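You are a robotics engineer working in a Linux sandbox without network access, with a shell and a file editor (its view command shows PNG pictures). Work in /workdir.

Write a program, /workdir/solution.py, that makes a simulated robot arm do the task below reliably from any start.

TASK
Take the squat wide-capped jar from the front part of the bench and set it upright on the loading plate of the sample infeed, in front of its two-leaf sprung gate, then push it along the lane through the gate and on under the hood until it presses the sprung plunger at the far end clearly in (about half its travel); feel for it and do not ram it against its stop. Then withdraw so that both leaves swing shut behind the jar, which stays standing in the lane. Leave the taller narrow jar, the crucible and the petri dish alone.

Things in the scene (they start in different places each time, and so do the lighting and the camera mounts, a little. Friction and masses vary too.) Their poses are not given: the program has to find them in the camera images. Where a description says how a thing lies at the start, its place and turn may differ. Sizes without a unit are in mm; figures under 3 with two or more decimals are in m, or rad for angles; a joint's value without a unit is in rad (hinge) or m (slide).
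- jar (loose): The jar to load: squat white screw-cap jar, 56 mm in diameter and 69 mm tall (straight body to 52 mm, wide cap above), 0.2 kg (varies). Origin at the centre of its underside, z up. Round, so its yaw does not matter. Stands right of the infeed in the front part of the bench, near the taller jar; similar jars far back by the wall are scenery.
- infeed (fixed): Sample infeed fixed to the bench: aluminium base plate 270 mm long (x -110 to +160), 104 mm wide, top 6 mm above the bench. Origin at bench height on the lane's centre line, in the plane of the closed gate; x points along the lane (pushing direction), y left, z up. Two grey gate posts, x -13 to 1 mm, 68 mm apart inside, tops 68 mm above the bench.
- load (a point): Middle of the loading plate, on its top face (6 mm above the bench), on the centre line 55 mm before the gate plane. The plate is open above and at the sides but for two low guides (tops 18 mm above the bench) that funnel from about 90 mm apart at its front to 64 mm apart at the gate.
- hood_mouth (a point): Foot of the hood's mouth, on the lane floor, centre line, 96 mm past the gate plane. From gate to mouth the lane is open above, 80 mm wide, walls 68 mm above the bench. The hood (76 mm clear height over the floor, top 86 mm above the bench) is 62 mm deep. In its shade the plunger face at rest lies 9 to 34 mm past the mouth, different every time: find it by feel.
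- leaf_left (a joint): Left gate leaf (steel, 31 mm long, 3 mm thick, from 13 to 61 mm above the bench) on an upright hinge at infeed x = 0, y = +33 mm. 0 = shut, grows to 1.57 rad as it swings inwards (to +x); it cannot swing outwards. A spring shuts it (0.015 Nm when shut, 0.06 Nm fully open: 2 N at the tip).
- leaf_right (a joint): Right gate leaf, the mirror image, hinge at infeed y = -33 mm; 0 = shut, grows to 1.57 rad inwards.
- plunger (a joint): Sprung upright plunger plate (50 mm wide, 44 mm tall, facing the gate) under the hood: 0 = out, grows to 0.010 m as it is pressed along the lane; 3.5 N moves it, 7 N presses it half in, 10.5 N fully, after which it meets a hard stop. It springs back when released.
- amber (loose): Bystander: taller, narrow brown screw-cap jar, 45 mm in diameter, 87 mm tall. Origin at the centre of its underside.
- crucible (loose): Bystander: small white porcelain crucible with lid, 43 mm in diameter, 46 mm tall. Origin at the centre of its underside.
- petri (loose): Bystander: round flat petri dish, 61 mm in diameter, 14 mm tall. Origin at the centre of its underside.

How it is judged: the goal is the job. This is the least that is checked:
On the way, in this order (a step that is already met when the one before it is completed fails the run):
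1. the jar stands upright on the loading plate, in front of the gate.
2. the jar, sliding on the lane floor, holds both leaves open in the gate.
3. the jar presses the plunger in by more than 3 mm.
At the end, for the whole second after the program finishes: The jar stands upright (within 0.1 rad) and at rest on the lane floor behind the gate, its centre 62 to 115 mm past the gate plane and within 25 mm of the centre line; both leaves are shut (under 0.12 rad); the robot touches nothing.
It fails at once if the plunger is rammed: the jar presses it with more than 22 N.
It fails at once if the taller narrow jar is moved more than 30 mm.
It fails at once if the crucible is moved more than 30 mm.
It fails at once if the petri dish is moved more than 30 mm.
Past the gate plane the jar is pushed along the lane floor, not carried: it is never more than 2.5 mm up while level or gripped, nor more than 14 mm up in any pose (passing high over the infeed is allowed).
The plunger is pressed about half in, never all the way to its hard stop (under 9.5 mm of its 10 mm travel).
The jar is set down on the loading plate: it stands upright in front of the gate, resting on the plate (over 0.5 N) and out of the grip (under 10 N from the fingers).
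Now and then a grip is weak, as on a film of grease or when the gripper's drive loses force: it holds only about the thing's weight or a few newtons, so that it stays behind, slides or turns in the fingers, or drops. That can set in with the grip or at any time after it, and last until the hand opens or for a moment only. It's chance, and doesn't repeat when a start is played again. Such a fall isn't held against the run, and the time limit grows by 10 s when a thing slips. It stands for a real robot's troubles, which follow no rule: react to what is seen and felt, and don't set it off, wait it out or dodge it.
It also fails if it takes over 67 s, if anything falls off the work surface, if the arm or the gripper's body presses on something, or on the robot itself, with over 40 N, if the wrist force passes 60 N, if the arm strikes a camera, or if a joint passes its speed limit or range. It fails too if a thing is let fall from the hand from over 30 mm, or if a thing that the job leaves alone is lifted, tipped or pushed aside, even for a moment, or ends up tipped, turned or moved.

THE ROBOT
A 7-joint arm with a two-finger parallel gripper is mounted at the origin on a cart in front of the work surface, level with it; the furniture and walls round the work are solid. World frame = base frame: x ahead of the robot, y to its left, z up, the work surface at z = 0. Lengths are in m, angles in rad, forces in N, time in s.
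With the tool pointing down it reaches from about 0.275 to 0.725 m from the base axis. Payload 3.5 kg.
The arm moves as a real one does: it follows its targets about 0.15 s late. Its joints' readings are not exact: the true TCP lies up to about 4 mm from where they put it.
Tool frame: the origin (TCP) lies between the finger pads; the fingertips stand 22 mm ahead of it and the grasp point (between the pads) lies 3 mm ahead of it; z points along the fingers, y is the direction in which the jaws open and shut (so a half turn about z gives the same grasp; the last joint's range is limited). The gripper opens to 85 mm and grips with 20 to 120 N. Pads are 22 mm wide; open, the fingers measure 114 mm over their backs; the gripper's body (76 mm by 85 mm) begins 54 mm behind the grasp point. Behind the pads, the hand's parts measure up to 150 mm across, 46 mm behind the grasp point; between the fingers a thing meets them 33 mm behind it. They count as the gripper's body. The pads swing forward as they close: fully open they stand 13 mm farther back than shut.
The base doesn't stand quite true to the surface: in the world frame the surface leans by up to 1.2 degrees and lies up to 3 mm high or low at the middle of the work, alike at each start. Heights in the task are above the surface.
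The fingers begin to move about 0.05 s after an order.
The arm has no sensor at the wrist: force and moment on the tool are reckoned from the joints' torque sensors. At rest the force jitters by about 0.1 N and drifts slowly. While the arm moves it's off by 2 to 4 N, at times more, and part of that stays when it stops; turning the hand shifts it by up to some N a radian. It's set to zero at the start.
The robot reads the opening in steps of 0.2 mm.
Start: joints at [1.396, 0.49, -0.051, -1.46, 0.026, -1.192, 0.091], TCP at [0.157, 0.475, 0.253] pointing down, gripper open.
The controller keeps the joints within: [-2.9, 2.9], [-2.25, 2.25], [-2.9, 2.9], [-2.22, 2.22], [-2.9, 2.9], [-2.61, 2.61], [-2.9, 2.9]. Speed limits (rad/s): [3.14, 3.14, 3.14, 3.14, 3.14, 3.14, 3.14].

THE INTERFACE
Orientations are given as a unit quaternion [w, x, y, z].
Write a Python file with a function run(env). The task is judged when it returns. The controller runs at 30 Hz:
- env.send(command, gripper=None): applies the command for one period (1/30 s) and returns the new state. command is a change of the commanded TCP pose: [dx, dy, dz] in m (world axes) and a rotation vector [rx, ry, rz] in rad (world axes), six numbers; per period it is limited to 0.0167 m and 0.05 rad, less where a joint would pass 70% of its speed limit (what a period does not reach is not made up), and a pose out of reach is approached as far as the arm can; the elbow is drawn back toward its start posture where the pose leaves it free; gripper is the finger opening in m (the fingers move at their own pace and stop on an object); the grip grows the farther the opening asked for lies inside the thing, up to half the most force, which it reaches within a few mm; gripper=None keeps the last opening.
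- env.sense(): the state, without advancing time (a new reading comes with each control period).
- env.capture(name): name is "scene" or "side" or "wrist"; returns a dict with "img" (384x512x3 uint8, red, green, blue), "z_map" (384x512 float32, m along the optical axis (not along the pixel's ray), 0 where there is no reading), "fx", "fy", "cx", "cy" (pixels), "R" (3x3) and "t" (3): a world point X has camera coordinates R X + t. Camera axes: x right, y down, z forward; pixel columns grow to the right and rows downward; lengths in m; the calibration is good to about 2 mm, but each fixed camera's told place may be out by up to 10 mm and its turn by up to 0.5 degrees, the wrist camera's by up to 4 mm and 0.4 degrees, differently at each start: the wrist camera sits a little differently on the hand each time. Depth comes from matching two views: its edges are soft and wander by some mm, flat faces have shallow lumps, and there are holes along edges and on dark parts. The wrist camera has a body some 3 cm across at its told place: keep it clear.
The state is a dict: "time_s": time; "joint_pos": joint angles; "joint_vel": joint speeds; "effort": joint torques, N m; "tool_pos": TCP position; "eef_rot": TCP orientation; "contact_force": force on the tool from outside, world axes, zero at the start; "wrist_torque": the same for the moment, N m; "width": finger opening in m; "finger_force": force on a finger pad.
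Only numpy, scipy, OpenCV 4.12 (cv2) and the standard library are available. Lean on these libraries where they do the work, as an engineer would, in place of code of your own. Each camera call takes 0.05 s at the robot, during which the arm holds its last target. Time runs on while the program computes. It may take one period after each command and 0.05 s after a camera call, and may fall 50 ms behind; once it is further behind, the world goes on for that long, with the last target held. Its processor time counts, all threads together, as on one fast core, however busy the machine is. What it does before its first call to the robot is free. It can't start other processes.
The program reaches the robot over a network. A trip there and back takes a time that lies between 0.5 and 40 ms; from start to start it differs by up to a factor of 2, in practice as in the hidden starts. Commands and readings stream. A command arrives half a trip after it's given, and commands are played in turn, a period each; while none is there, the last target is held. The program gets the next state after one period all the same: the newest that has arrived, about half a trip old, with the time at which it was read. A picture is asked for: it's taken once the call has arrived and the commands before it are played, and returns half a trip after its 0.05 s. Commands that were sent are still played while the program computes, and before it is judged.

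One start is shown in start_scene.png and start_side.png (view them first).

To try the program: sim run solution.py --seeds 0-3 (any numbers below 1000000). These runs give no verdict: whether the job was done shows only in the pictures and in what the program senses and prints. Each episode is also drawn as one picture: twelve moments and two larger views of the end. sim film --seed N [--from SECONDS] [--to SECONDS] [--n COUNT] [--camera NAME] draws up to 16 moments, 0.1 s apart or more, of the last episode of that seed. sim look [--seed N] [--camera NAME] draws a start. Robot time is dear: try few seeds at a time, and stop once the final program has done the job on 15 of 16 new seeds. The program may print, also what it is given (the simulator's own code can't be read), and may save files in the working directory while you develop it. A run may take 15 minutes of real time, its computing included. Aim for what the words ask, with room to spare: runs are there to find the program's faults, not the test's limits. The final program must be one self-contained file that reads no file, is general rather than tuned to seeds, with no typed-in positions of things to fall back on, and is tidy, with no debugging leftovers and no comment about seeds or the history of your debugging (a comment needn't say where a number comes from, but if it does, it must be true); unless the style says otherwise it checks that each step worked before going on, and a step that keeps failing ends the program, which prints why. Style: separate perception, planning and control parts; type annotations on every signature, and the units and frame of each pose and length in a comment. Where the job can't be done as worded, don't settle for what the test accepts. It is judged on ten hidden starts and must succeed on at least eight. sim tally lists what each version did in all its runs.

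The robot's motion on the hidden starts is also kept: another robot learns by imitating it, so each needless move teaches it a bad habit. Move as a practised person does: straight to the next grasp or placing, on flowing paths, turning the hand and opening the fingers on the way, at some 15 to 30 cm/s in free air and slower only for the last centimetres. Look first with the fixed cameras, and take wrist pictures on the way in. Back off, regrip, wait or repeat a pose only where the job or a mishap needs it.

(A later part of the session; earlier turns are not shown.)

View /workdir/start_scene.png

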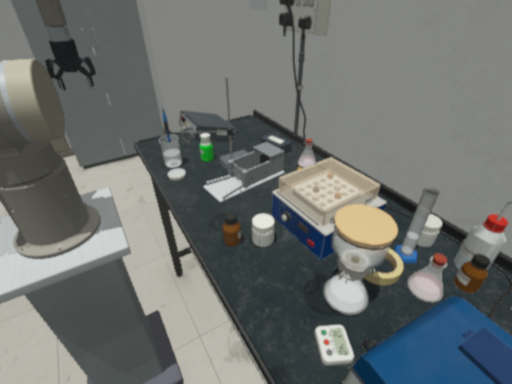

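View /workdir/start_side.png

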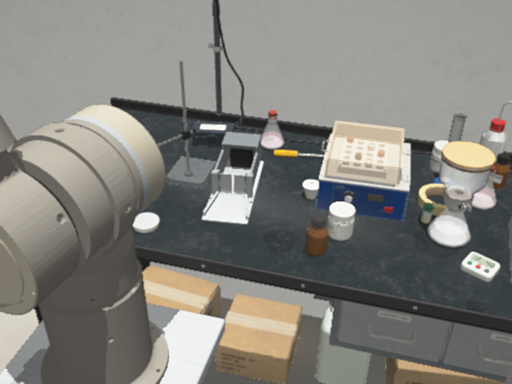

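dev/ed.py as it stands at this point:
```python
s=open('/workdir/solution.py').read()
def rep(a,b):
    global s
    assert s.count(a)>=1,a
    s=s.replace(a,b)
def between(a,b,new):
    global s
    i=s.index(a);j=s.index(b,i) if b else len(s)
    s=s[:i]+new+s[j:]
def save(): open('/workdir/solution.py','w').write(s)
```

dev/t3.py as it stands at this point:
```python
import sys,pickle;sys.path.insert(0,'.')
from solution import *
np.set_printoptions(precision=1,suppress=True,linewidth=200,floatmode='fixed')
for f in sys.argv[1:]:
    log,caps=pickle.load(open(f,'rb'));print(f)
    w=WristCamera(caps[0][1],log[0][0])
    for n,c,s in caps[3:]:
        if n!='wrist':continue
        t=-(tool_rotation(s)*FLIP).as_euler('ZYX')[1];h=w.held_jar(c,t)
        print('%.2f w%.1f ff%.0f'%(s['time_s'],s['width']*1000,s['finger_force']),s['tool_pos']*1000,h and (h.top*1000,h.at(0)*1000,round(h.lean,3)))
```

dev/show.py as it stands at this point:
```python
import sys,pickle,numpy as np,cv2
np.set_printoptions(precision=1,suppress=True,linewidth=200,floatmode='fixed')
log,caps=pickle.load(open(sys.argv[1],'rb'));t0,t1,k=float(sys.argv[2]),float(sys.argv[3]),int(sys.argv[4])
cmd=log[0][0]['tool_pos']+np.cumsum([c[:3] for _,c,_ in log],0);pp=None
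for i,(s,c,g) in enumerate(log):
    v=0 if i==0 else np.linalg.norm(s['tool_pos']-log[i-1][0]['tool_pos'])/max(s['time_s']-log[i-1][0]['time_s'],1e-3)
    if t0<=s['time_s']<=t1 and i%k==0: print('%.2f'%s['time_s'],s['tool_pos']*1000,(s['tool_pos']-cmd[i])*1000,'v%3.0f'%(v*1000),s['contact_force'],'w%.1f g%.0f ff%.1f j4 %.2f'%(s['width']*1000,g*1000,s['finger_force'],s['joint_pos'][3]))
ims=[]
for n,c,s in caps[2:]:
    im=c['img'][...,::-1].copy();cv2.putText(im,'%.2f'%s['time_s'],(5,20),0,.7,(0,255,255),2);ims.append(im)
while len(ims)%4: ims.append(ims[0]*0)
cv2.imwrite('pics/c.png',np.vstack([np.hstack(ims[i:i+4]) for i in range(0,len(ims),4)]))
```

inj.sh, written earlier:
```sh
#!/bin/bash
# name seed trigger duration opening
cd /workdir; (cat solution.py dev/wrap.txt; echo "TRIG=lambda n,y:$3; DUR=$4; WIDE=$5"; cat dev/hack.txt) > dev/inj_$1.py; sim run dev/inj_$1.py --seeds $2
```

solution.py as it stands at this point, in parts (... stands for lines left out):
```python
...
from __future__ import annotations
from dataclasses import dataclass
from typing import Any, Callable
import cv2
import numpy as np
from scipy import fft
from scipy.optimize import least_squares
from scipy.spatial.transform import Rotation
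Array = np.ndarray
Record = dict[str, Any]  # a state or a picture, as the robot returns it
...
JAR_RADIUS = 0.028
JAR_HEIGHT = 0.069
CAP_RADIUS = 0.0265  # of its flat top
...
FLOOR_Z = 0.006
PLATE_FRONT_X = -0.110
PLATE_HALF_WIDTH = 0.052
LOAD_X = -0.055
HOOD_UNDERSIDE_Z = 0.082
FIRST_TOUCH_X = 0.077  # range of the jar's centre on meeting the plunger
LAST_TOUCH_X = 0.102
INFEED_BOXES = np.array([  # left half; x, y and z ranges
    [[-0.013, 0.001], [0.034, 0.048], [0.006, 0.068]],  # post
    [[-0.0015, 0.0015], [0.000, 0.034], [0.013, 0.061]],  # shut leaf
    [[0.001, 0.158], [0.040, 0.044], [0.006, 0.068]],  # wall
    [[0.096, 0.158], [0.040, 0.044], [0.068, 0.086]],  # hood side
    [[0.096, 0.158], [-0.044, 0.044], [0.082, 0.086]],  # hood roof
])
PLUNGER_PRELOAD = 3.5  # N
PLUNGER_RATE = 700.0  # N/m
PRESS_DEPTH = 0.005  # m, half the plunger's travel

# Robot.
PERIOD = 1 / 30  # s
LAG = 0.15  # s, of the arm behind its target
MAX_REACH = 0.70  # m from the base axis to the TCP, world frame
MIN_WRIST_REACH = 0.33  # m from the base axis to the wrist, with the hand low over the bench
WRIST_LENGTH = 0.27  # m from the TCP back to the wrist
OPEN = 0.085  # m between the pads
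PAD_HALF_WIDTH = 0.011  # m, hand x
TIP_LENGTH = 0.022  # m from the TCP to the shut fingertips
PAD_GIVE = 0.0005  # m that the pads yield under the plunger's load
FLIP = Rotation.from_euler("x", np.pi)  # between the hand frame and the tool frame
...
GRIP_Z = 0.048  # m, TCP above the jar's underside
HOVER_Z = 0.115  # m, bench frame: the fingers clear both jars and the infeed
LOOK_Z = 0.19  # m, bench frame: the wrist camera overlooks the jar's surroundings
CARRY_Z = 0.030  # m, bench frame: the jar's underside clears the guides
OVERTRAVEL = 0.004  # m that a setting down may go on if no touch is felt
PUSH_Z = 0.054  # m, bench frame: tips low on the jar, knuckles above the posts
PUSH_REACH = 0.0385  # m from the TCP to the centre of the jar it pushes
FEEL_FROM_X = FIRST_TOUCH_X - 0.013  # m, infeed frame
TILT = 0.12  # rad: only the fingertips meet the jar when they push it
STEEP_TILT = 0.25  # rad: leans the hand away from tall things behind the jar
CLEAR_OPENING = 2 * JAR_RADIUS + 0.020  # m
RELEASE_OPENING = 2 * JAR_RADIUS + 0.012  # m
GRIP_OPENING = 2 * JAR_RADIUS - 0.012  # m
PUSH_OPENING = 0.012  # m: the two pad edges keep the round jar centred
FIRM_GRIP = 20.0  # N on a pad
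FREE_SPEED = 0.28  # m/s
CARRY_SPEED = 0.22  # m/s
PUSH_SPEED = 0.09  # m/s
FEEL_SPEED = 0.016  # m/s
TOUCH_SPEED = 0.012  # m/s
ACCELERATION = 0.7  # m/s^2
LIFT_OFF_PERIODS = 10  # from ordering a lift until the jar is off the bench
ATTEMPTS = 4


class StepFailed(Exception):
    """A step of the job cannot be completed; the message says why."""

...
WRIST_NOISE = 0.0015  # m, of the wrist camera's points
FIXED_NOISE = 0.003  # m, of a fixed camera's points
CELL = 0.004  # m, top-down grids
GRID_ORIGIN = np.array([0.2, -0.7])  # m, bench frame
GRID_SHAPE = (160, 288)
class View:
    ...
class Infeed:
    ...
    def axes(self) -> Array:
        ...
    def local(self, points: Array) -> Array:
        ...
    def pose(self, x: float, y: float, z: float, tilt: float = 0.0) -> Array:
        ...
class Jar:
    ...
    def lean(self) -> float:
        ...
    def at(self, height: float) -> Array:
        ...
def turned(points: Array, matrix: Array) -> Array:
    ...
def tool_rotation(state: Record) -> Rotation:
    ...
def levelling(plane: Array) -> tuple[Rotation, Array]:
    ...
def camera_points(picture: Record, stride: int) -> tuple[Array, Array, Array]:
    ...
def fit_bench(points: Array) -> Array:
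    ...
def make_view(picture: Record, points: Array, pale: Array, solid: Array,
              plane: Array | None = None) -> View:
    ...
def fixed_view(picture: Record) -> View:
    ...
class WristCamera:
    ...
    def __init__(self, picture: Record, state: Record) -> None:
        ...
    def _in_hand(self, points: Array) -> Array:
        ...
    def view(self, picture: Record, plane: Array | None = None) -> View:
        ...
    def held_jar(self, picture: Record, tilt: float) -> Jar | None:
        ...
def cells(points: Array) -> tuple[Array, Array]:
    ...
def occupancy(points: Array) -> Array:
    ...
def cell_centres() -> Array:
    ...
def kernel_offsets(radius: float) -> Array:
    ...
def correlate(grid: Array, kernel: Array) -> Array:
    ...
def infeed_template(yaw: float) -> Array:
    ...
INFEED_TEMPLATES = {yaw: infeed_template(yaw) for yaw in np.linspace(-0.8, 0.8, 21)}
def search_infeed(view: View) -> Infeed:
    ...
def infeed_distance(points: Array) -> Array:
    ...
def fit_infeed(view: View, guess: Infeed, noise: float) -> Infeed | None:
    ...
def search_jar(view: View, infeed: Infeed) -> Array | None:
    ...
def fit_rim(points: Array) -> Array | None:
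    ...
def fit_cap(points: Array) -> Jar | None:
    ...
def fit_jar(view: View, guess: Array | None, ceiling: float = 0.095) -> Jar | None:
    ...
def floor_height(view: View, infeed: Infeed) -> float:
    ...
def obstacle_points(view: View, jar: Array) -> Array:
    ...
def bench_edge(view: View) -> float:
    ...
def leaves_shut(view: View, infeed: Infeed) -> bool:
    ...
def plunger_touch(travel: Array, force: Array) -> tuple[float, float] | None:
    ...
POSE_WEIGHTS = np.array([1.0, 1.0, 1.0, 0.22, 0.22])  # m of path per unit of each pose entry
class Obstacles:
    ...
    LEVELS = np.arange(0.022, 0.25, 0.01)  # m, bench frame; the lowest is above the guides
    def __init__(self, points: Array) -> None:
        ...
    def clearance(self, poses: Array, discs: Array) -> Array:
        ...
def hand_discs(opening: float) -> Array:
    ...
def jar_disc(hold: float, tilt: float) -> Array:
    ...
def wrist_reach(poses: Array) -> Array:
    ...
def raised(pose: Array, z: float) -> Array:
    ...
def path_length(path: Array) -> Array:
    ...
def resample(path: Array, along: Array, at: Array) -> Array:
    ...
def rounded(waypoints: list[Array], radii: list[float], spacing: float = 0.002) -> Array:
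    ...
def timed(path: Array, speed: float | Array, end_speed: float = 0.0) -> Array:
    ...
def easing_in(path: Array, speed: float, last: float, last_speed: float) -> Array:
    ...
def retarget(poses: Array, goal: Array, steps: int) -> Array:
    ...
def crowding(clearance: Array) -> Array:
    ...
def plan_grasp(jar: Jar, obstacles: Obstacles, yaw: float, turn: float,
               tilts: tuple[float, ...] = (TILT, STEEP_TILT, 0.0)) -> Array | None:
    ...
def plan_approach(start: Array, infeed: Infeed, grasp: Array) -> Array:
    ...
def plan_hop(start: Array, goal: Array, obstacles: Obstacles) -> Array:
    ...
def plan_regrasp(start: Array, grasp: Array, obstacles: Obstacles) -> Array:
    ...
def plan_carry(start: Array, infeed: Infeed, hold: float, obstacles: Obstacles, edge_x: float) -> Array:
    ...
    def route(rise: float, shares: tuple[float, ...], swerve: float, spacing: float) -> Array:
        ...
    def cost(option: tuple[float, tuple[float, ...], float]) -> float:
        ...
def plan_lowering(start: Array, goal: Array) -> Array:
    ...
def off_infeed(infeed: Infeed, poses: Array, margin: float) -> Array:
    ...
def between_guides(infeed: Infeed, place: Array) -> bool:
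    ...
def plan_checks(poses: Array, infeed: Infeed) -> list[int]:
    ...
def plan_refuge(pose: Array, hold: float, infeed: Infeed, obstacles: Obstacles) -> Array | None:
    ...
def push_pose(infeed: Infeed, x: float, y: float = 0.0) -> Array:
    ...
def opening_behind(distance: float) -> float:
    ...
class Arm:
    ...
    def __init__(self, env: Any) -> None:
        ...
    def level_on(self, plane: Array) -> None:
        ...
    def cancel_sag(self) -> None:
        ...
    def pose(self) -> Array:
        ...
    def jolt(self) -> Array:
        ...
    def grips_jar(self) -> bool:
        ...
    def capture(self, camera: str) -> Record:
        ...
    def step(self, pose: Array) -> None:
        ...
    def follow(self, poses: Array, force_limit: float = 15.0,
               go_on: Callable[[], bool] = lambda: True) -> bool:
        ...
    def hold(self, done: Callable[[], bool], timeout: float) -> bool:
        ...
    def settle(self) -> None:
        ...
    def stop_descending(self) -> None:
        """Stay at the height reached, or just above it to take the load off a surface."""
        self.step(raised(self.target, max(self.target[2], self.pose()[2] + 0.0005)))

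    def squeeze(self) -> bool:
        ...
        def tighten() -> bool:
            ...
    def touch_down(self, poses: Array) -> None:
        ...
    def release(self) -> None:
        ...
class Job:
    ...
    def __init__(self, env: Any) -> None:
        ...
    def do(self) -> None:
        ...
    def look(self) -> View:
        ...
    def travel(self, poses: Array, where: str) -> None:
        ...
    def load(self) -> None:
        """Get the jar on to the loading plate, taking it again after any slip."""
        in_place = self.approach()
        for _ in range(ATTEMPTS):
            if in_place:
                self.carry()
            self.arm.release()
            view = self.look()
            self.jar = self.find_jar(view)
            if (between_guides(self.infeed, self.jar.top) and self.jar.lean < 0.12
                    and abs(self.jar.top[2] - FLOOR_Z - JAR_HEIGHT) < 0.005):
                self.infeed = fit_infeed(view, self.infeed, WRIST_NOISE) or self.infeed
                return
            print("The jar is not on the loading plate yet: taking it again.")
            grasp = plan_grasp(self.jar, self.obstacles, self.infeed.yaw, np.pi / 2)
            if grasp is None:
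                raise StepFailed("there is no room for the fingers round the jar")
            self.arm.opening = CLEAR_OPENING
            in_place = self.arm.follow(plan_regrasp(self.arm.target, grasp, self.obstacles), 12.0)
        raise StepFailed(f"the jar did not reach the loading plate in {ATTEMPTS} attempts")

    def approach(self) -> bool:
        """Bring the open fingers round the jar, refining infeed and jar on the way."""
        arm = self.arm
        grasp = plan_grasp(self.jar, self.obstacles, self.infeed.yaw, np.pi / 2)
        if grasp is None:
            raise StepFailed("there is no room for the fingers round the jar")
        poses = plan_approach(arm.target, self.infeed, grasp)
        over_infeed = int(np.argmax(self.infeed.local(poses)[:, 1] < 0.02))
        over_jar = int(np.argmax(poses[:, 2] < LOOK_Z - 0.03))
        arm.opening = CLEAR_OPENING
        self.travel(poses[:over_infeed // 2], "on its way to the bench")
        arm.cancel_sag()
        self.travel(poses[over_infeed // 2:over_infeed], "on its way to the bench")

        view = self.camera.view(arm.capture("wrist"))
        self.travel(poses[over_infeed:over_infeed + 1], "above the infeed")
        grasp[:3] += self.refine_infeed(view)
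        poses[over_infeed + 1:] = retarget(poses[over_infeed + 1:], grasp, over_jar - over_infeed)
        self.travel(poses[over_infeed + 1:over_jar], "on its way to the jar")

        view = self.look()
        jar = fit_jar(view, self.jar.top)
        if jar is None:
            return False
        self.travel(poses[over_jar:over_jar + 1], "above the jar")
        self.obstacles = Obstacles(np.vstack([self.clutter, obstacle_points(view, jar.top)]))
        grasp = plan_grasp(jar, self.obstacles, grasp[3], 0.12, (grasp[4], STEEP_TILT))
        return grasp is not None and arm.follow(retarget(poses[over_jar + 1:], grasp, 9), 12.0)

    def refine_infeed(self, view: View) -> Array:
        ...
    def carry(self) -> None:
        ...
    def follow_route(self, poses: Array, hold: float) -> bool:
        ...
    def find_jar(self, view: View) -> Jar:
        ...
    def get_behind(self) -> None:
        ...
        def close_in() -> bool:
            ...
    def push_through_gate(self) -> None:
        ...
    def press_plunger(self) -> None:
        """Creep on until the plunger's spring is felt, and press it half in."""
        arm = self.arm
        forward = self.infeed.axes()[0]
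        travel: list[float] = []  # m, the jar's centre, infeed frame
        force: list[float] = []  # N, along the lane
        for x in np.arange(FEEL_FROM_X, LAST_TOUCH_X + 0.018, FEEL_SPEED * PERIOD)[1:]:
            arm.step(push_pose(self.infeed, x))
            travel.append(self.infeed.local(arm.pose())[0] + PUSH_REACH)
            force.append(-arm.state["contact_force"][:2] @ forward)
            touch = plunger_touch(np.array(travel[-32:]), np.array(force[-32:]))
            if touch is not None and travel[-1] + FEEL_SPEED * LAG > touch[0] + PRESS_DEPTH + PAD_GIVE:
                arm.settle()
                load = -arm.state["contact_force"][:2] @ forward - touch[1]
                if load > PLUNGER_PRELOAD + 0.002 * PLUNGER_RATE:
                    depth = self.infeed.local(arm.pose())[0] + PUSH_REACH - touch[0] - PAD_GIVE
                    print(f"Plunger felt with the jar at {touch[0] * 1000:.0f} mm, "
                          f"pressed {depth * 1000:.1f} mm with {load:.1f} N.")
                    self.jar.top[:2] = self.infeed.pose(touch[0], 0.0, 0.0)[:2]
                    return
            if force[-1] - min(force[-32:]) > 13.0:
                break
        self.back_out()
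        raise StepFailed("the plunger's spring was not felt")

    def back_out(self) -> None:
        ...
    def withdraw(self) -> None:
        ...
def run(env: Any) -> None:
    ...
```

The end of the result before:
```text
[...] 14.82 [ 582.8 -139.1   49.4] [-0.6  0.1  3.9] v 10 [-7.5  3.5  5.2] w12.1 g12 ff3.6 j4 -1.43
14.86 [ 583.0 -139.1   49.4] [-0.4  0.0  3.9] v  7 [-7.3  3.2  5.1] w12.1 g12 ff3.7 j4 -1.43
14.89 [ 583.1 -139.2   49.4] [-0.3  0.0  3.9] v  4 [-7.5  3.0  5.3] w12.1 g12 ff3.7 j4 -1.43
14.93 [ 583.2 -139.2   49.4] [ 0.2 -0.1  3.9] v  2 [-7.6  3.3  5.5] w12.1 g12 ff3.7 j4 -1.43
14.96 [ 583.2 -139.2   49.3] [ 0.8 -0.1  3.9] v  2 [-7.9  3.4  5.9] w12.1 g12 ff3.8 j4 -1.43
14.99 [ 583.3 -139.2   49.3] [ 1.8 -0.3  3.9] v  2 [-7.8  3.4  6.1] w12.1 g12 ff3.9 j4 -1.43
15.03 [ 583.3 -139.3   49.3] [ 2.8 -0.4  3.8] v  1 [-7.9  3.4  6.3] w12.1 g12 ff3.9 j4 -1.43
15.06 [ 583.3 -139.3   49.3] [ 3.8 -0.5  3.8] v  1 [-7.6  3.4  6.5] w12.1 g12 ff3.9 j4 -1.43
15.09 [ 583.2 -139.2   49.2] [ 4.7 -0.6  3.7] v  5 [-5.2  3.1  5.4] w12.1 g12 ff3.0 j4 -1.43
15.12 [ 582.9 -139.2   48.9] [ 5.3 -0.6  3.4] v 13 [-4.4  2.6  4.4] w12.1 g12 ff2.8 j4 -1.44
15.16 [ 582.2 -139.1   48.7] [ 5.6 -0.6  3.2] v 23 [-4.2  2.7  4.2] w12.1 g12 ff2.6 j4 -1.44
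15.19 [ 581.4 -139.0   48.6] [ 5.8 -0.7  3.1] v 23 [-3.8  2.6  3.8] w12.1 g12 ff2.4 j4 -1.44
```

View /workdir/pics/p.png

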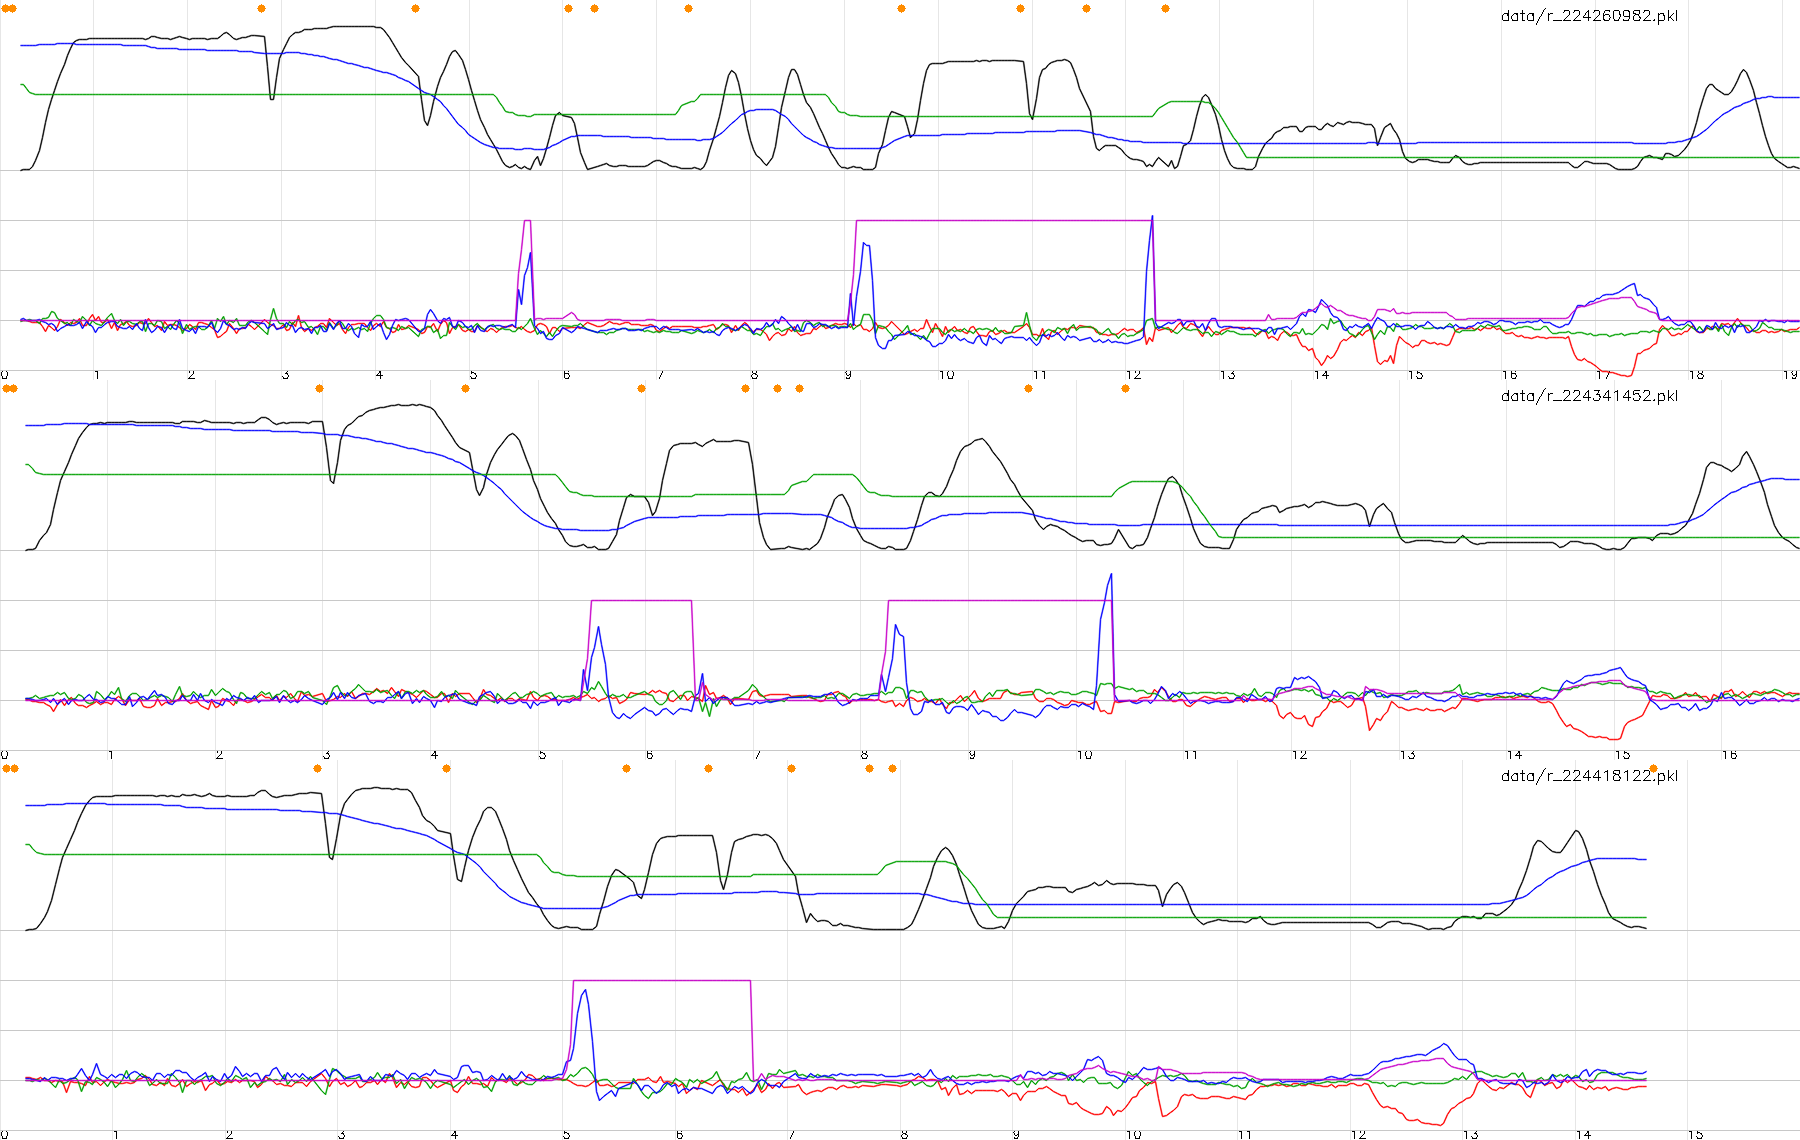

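```bash
cd /workdir; PYTHONPATH=dev python3 - <<'E'
from ed import *
rep("LAG = 0.15  # s, of the arm behind its target\n","")
rep("FEEL_SPEED = 0.016  # m/s\nTOUCH_SPEED = 0.012  # m/s\n","FEEL_SPEED = 0.016  # m/s\nFEEL_COAST = 0.002  # m that the lagging hand runs on from that speed\nTOUCH_SPEED = 0.011  # m/s\n")
rep("travel[-1] + FEEL_SPEED * LAG","travel[-1] + FEEL_COAST")
rep("self.pose()[2] + 0.0005","self.pose()[2] + 0.001")
rep('''            grasp = plan_grasp(self.jar, self.obstacles, self.infeed.yaw, np.pi / 2)
            if grasp is None:
                raise StepFailed("there is no room for the fingers round the jar")
            self.arm.opening''','''            yaw = np.clip(self.arm.target[3], self.infeed.yaw - 0.7, self.infeed.yaw + 0.7)
            grasp = plan_grasp(self.jar, self.obstacles, yaw, 1.2)
            if grasp is None:
                raise StepFailed("there is no room for the fingers round the jar")
            self.arm.opening''')
save()
E
cat >> dev/wrap.txt <<'E'
_bo=Job.back_out
def _b(self):
    a=fit_jar(self.look(),self.jar.top,.082);_bo(self);b=fit_jar(self.look(),self.jar.top,.082)
    if a and b: print('vision depth mm',(self.infeed.local(a.top)-self.infeed.local(b.top))*1000,'lean',round(a.lean,3))
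Job.back_out=_b
E
dev/inj.sh e 12 "y>-0.112" 999 0.056; dev/inj.sh c 13 "n>20" 2 0.057; dev/inj.sh f 14 "n>22" 7 0.0595
```

```text
seed 12: stopped at 8.94 s: the force at the wrist passed 60 N (8.94 s, 0.07 s of it while the program computed)
  peaks (forces smoothed over 0.04 s; joint_speed as a share of its limit): {'wrist_N': 60.06, 'joint_speed': 0.25}
  printed:
    inject at 8.55 -0.11079824112247799
    The jar slipped in the fingers or met something.
seed 12 drawn, picture: /workdir/pics/film_21_12.png
1 run
seed 13: ran (18.64 s, 0.07 s of it while the program computed)
  peaks (forces smoothed over 0.04 s; joint_speed as a share of its limit): {'wrist_N': 35.97, 'joint_speed': 0.23}
  printed:
    inject at 6.175 -0.28130406853581985
    The jar slipped in the fingers or met something.
    The jar is not on the loading plate yet: taking it again.
    Plunger felt with the jar at 82 mm, pressed 5.3 mm with 8.5 N.
    vision depth mm [ 4.916  1.159 -0.373] lean 0.007
    Done: the jar stands 83 mm past the shut gate, +2 mm off the centre line.
    /workdir/data/r_224593624.pkl end time 17.3333
seed 13 drawn, picture: /workdir/pics/film_22_13.png
1 run
seed 14: ran (19.09 s, 0.05 s of it while the program computed)
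  peaks (forces smoothed over 0.04 s; joint_speed as a share of its limit): {'wrist_N': 20.72, 'joint_speed': 0.24}
  printed:
    inject at 6.3583 -0.2745037392133058
    The jar slipped in the fingers or met something.
    The jar is not on the loading plate yet: taking it again.
    Plunger felt with the jar at 92 mm, pressed 5.3 mm with 8.2 N.
    vision depth mm [ 5.2365 -0.4188 -0.3761] lean 0.016
    Done: the jar stands 94 mm past the shut gate, -2 mm off the centre line.
    /workdir/data/r_224684943.pkl end time 17.7833
seed 14 drawn, picture: /workdir/pics/film_23_14.png
1 run
```

```bash
cd /workdir; sim film --seed 12 --from 8.4 --to 8.94 --n 6 --camera side; python3 dev/t3.py data/r_224593624.pkl; python3 dev/show.py data/r_224593624.pkl 6.1 8 1
```

View /workdir/pics/film_21_12.png

```text
picture: /workdir/pics/part_1_12.png
data/r_224593624.pkl
4.23 w76.0 ff0 [ 453.6 -360.2  174.5] None
5.91 w53.9 ff63 [ 454.0 -378.3   67.9] (array([-2.6,  0.0, 21.0]), array([ -3.1,  -0.4, -48.0]), 0.01)
7.12 w52.7 ff64 [ 343.4 -188.3   77.9] (array([-2.4, -0.1, -5.2]), array([ -3.3,  -0.6, -74.2]), 0.014)
7.43 w52.7 ff64 [ 345.0 -170.7   79.4] (array([-2.7, -0.1, -5.2]), array([ -3.4,  -0.6, -74.2]), 0.014)
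8.15 w67.9 ff0 [ 345.0 -169.3   73.5] (array([-2.9, -0.5, -3.9]), array([ -3.3,  -0.9, -72.9]), 0.008)
10.12 w53.9 ff63 [439.1 -87.8  77.1] (array([-1.6,  0.1, 21.0]), array([ -2.1,  -0.3, -48.0]), 0.008)
11.03 w67.9 ff0 [447.5 -81.1  54.9] (array([-0.8, -0.4, 22.5]), array([ -1.3,  -0.8, -46.5]), 0.008)
15.25 w12.1 ff5 [547.6 -95.7  54.9] (array([39.3,  3.2, 21.4]), array([ 39.6,   3.0, -47.6]), 0.005)
17.26 w12.1 ff0 [479.7 -88.1 146.1] None
17.33 w12.1 ff0 [479.7 -88.2 146.2] None
6.11 [ 440.2 -369.0   72.4] [ 26.2 -19.5   3.5] v116 [ 3.7  2.4 -1.9] w53.9 g44 ff63.4 j4 -1.47
6.14 [ 436.2 -365.7   72.4] [ 27.8 -20.9   3.4] v154 [ 3.6  2.3 -1.7] w53.9 g44 ff63.4 j4 -1.49
6.17 [ 431.4 -361.9   72.4] [ 28.3 -22.0   3.3] v185 [ 3.5  3.3 -1.7] w53.9 g44 ff63.4 j4 -1.51
6.21 [ 426.0 -357.8   72.5] [ 28.2 -22.9   3.3] v202 [ 3.5  3.6 -0.1] w53.9 g57 ff63.4 j4 -1.53
6.24 [ 420.4 -353.6   72.7] [ 27.7 -23.9   3.4] v209 [ 1.9  2.2 -0.9] w53.9 g57 ff63.4 j4 -1.56
6.28 [ 414.9 -349.2   73.0] [ 27.2 -24.8   3.6] v211 [2.5 2.9 1.3] w56.0 g44 ff0.0 j4 -1.58
6.31 [ 409.7 -344.8   73.4] [ 26.7 -26.0   3.9] v206 [4.0 2.3 1.2] w56.9 g44 ff0.0 j4 -1.60
6.34 [ 404.6 -340.3   73.8] [ 26.1 -27.0   4.2] v206 [ 4.6  1.1 -7.7] w54.6 g44 ff4.5 j4 -1.63
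6.38 [ 399.2 -334.9   73.7] [ 25.0 -27.5   4.0] v229 [ 2.6  1.7 -2.3] w52.7 g44 ff64.2 j4 -1.65
6.41 [ 394.2 -329.7   73.8] [ 24.2 -28.3   4.0] v215 [ 3.0  2.3 -1.8] w52.7 g44 ff64.2 j4 -1.67
6.44 [ 389.5 -324.6   74.2] [ 23.4 -29.3   4.2] v210 [ 4.0  2.1 -0.9] w52.7 g44 ff64.2 j4 -1.70
6.47 [ 385.0 -319.2   74.4] [ 22.5 -30.2   4.4] v212 [ 2.8  1.6 -2.6] w52.7 g44 ff64.2 j4 -1.72
6.51 [ 380.5 -313.6   74.6] [ 21.4 -31.0   4.4] v215 [ 4.0  1.6 -3.5] w52.7 g44 ff64.2 j4 -1.74
6.54 [ 376.2 -307.8   74.7] [ 20.3 -31.8   4.4] v216 [ 4.1  1.1 -1.9] w52.7 g44 ff64.2 j4 -1.76
6.58 [ 372.2 -301.8   75.0] [ 19.1 -32.5   4.5] v215 [ 2.4  2.2 -2.2] w52.7 g44 ff64.2 j4 -1.78
6.61 [ 368.4 -295.7   75.1] [ 17.9 -33.2   4.6] v216 [ 2.0  1.5 -3.3] w52.7 g44 ff64.2 j4 -1.81
6.64 [ 364.8 -289.5   75.3] [ 16.6 -33.8   4.6] v216 [ 2.2  1.8 -2.9] w52.7 g44 ff64.2 j4 -1.83
6.67 [ 361.5 -283.1   75.5] [ 15.3 -34.4   4.6] v217 [ 2.1  1.5 -3.9] w52.7 g44 ff64.2 j4 -1.85
6.71 [ 358.5 -276.6   75.7] [ 14.0 -34.9   4.7] v216 [ 2.9  2.2 -2.7] w52.7 g44 ff64.2 j4 -1.87
6.74 [ 355.7 -269.9   75.9] [ 12.7 -35.4   4.7] v216 [ 0.5  2.4 -2.9] w52.7 g44 ff64.2 j4 -1.88
6.78 [ 353.1 -263.1   76.0] [ 11.4 -35.8   4.7] v217 [ 1.1  1.8 -2.6] w52.7 g44 ff64.2 j4 -1.90
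6.81 [ 350.9 -256.3   76.2] [ 10.1 -36.2   4.8] v217 [ 1.8  0.7 -2.4] w52.7 g44 ff64.2 j4 -1.92
6.84 [ 348.9 -249.3   76.4] [  8.7 -36.5   4.8] v216 [ 3.6  1.4 -1.4] w52.7 g44 ff64.2 j4 -1.94
6.88 [ 347.3 -242.3   76.6] [  7.4 -36.7   4.8] v217 [ 2.1  1.0 -1.4] w52.7 g44 ff64.2 j4 -1.95
6.91 [ 345.8 -235.2   76.7] [  6.1 -36.9   4.9] v217 [ 1.8  3.0 -2.1] w52.7 g44 ff64.2 j4 -1.97
6.94 [ 344.7 -228.1   76.9] [  4.8 -37.0   4.9] v217 [ 3.0  3.6 -2.4] w52.7 g44 ff64.2 j4 -1.98
6.97 [ 343.8 -220.9   77.1] [  3.3 -37.0   4.9] v217 [ 2.5  1.0 -1.4] w52.7 g44 ff64.2 j4 -2.00
7.01 [ 343.2 -213.7   77.3] [  1.7 -37.0   4.9] v217 [ 3.7  1.2 -1.4] w52.7 g44 ff64.2 j4 -2.01
7.04 [ 342.9 -206.4   77.5] [  0.0 -36.9   4.9] v217 [ 4.3  1.0 -1.2] w52.7 g44 ff64.2 j4 -2.02
7.16 [ 344.1 -181.5   78.0] [  1.2 -12.0   3.6] v214 [ 3.6  4.8 -2.4] w52.7 g44 ff64.2 j4 -2.05
7.19 [ 344.7 -176.6   78.1] [ 1.8 -7.1  3.8] v149 [ 3.9  4.6 -2.1] w52.7 g44 ff64.2 j4 -2.06
7.22 [ 344.8 -173.7   78.3] [ 1.9 -4.2  3.9] v 87 [ 3.0  3.3 -3.0] w52.7 g44 ff64.2 j4 -2.06
7.26 [ 344.7 -172.0   78.6] [ 1.9 -2.5  4.2] v 51 [ 2.4  2.4 -1.9] w52.7 g44 ff64.2 j4 -2.06
7.29 [ 345.0 -171.2   79.0] [ 2.2 -1.6  4.6] v 30 [ 3.0  2.7 -1.7] w52.7 g44 ff64.2 j4 -2.06
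7.33 [ 345.3 -170.9   79.4] [ 2.5 -1.4  5.0] v 16 [ 3.4  2.3 -1.8] w52.7 g44 ff64.2 j4 -2.06
7.36 [ 345.3 -170.9   79.5] [ 2.4 -1.3  5.1] v  4 [ 3.3  1.8 -1.5] w52.7 g44 ff64.2 j4 -2.06
7.47 [ 344.9 -170.6   79.5] [ 2.1 -1.1  5.5] v  4 [ 3.6  1.9 -1.7] w52.7 g44 ff64.2 j4 -2.06
7.50 [ 344.7 -170.5   79.4] [ 1.9 -1.0  5.8] v  7 [ 3.4  2.2 -1.7] w52.7 g44 ff64.2 j4 -2.06
7.53 [ 344.6 -170.4   79.3] [ 1.8 -0.8  6.2] v  6 [ 3.2  2.1 -1.8] w52.7 g44 ff64.2 j4 -2.06
7.57 [ 344.6 -170.3   79.3] [ 1.8 -0.8  6.5] v  1 [ 3.3  2.0 -1.8] w52.7 g44 ff64.2 j4 -2.06
7.60 [ 344.7 -170.4   79.3] [ 1.8 -0.9  7.2] v  3 [ 3.5  2.0 -1.5] w52.7 g44 ff64.2 j4 -2.06
7.63 [ 344.7 -170.5   79.1] [ 1.8 -1.0  7.7] v  6 [ 3.7  1.9 -1.5] w52.7 g44 ff64.2 j4 -2.06
7.67 [ 344.5 -170.5   78.7] [ 1.7 -1.1  7.9] v 12 [ 3.4  2.2 -1.3] w52.7 g44 ff64.2 j4 -2.06
7.70 [ 344.4 -170.5   78.2] [ 1.5 -1.1  7.9] v 16 [ 3.5  2.3 -1.5] w52.7 g44 ff64.2 j4 -2.06
7.73 [ 344.2 -170.5   77.6] [ 1.3 -1.0  7.8] v 18 [ 3.7  2.2 -1.7] w52.7 g44 ff64.2 j4 -2.07
7.77 [ 344.1 -170.3   76.9] [ 1.3 -0.8  7.5] v 22 [ 3.7  1.7 -1.5] w52.7 g44 ff64.2 j4 -2.07
7.80 [ 344.1 -169.9   76.2] [ 1.3 -0.4  7.1] v 25 [ 3.8  3.0 -1.3] w52.7 g44 ff64.2 j4 -2.07
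7.83 [ 344.2 -169.5   75.5] [ 1.3 -0.1  6.8] v 23 [ 3.2  3.4 -1.8] w52.7 g44 ff64.2 j4 -2.07
7.87 [ 344.1 -169.4   75.0] [1.2 0.0 6.6] v 16 [-2.1  5.2 22.1] w52.7 g44 ff66.6 j4 -2.07
7.90 [ 344.3 -169.6   75.0] [ 0.2 -0.2  4.9] v  8 [-0.2  5.1 19.0] w52.7 g44 ff66.4 j4 -2.07
7.93 [ 344.4 -169.7   74.9] [ 0.3 -0.3  3.8] v  5 [-3.7  7.9 39.7] w52.7 g68 ff68.3 j4 -2.07
7.97 [ 344.4 -169.7   74.9] [ 0.3 -0.3  3.8] v  2 [-4.2  9.1 40.5] w52.7 g68 ff68.5 j4 -2.07
8.00 [ 344.7 -169.8   74.5] [ 0.2 -0.1  4.5] v 15 [3.7 0.4 0.8] w55.1 g68 ff1.1 j4 -2.07
```

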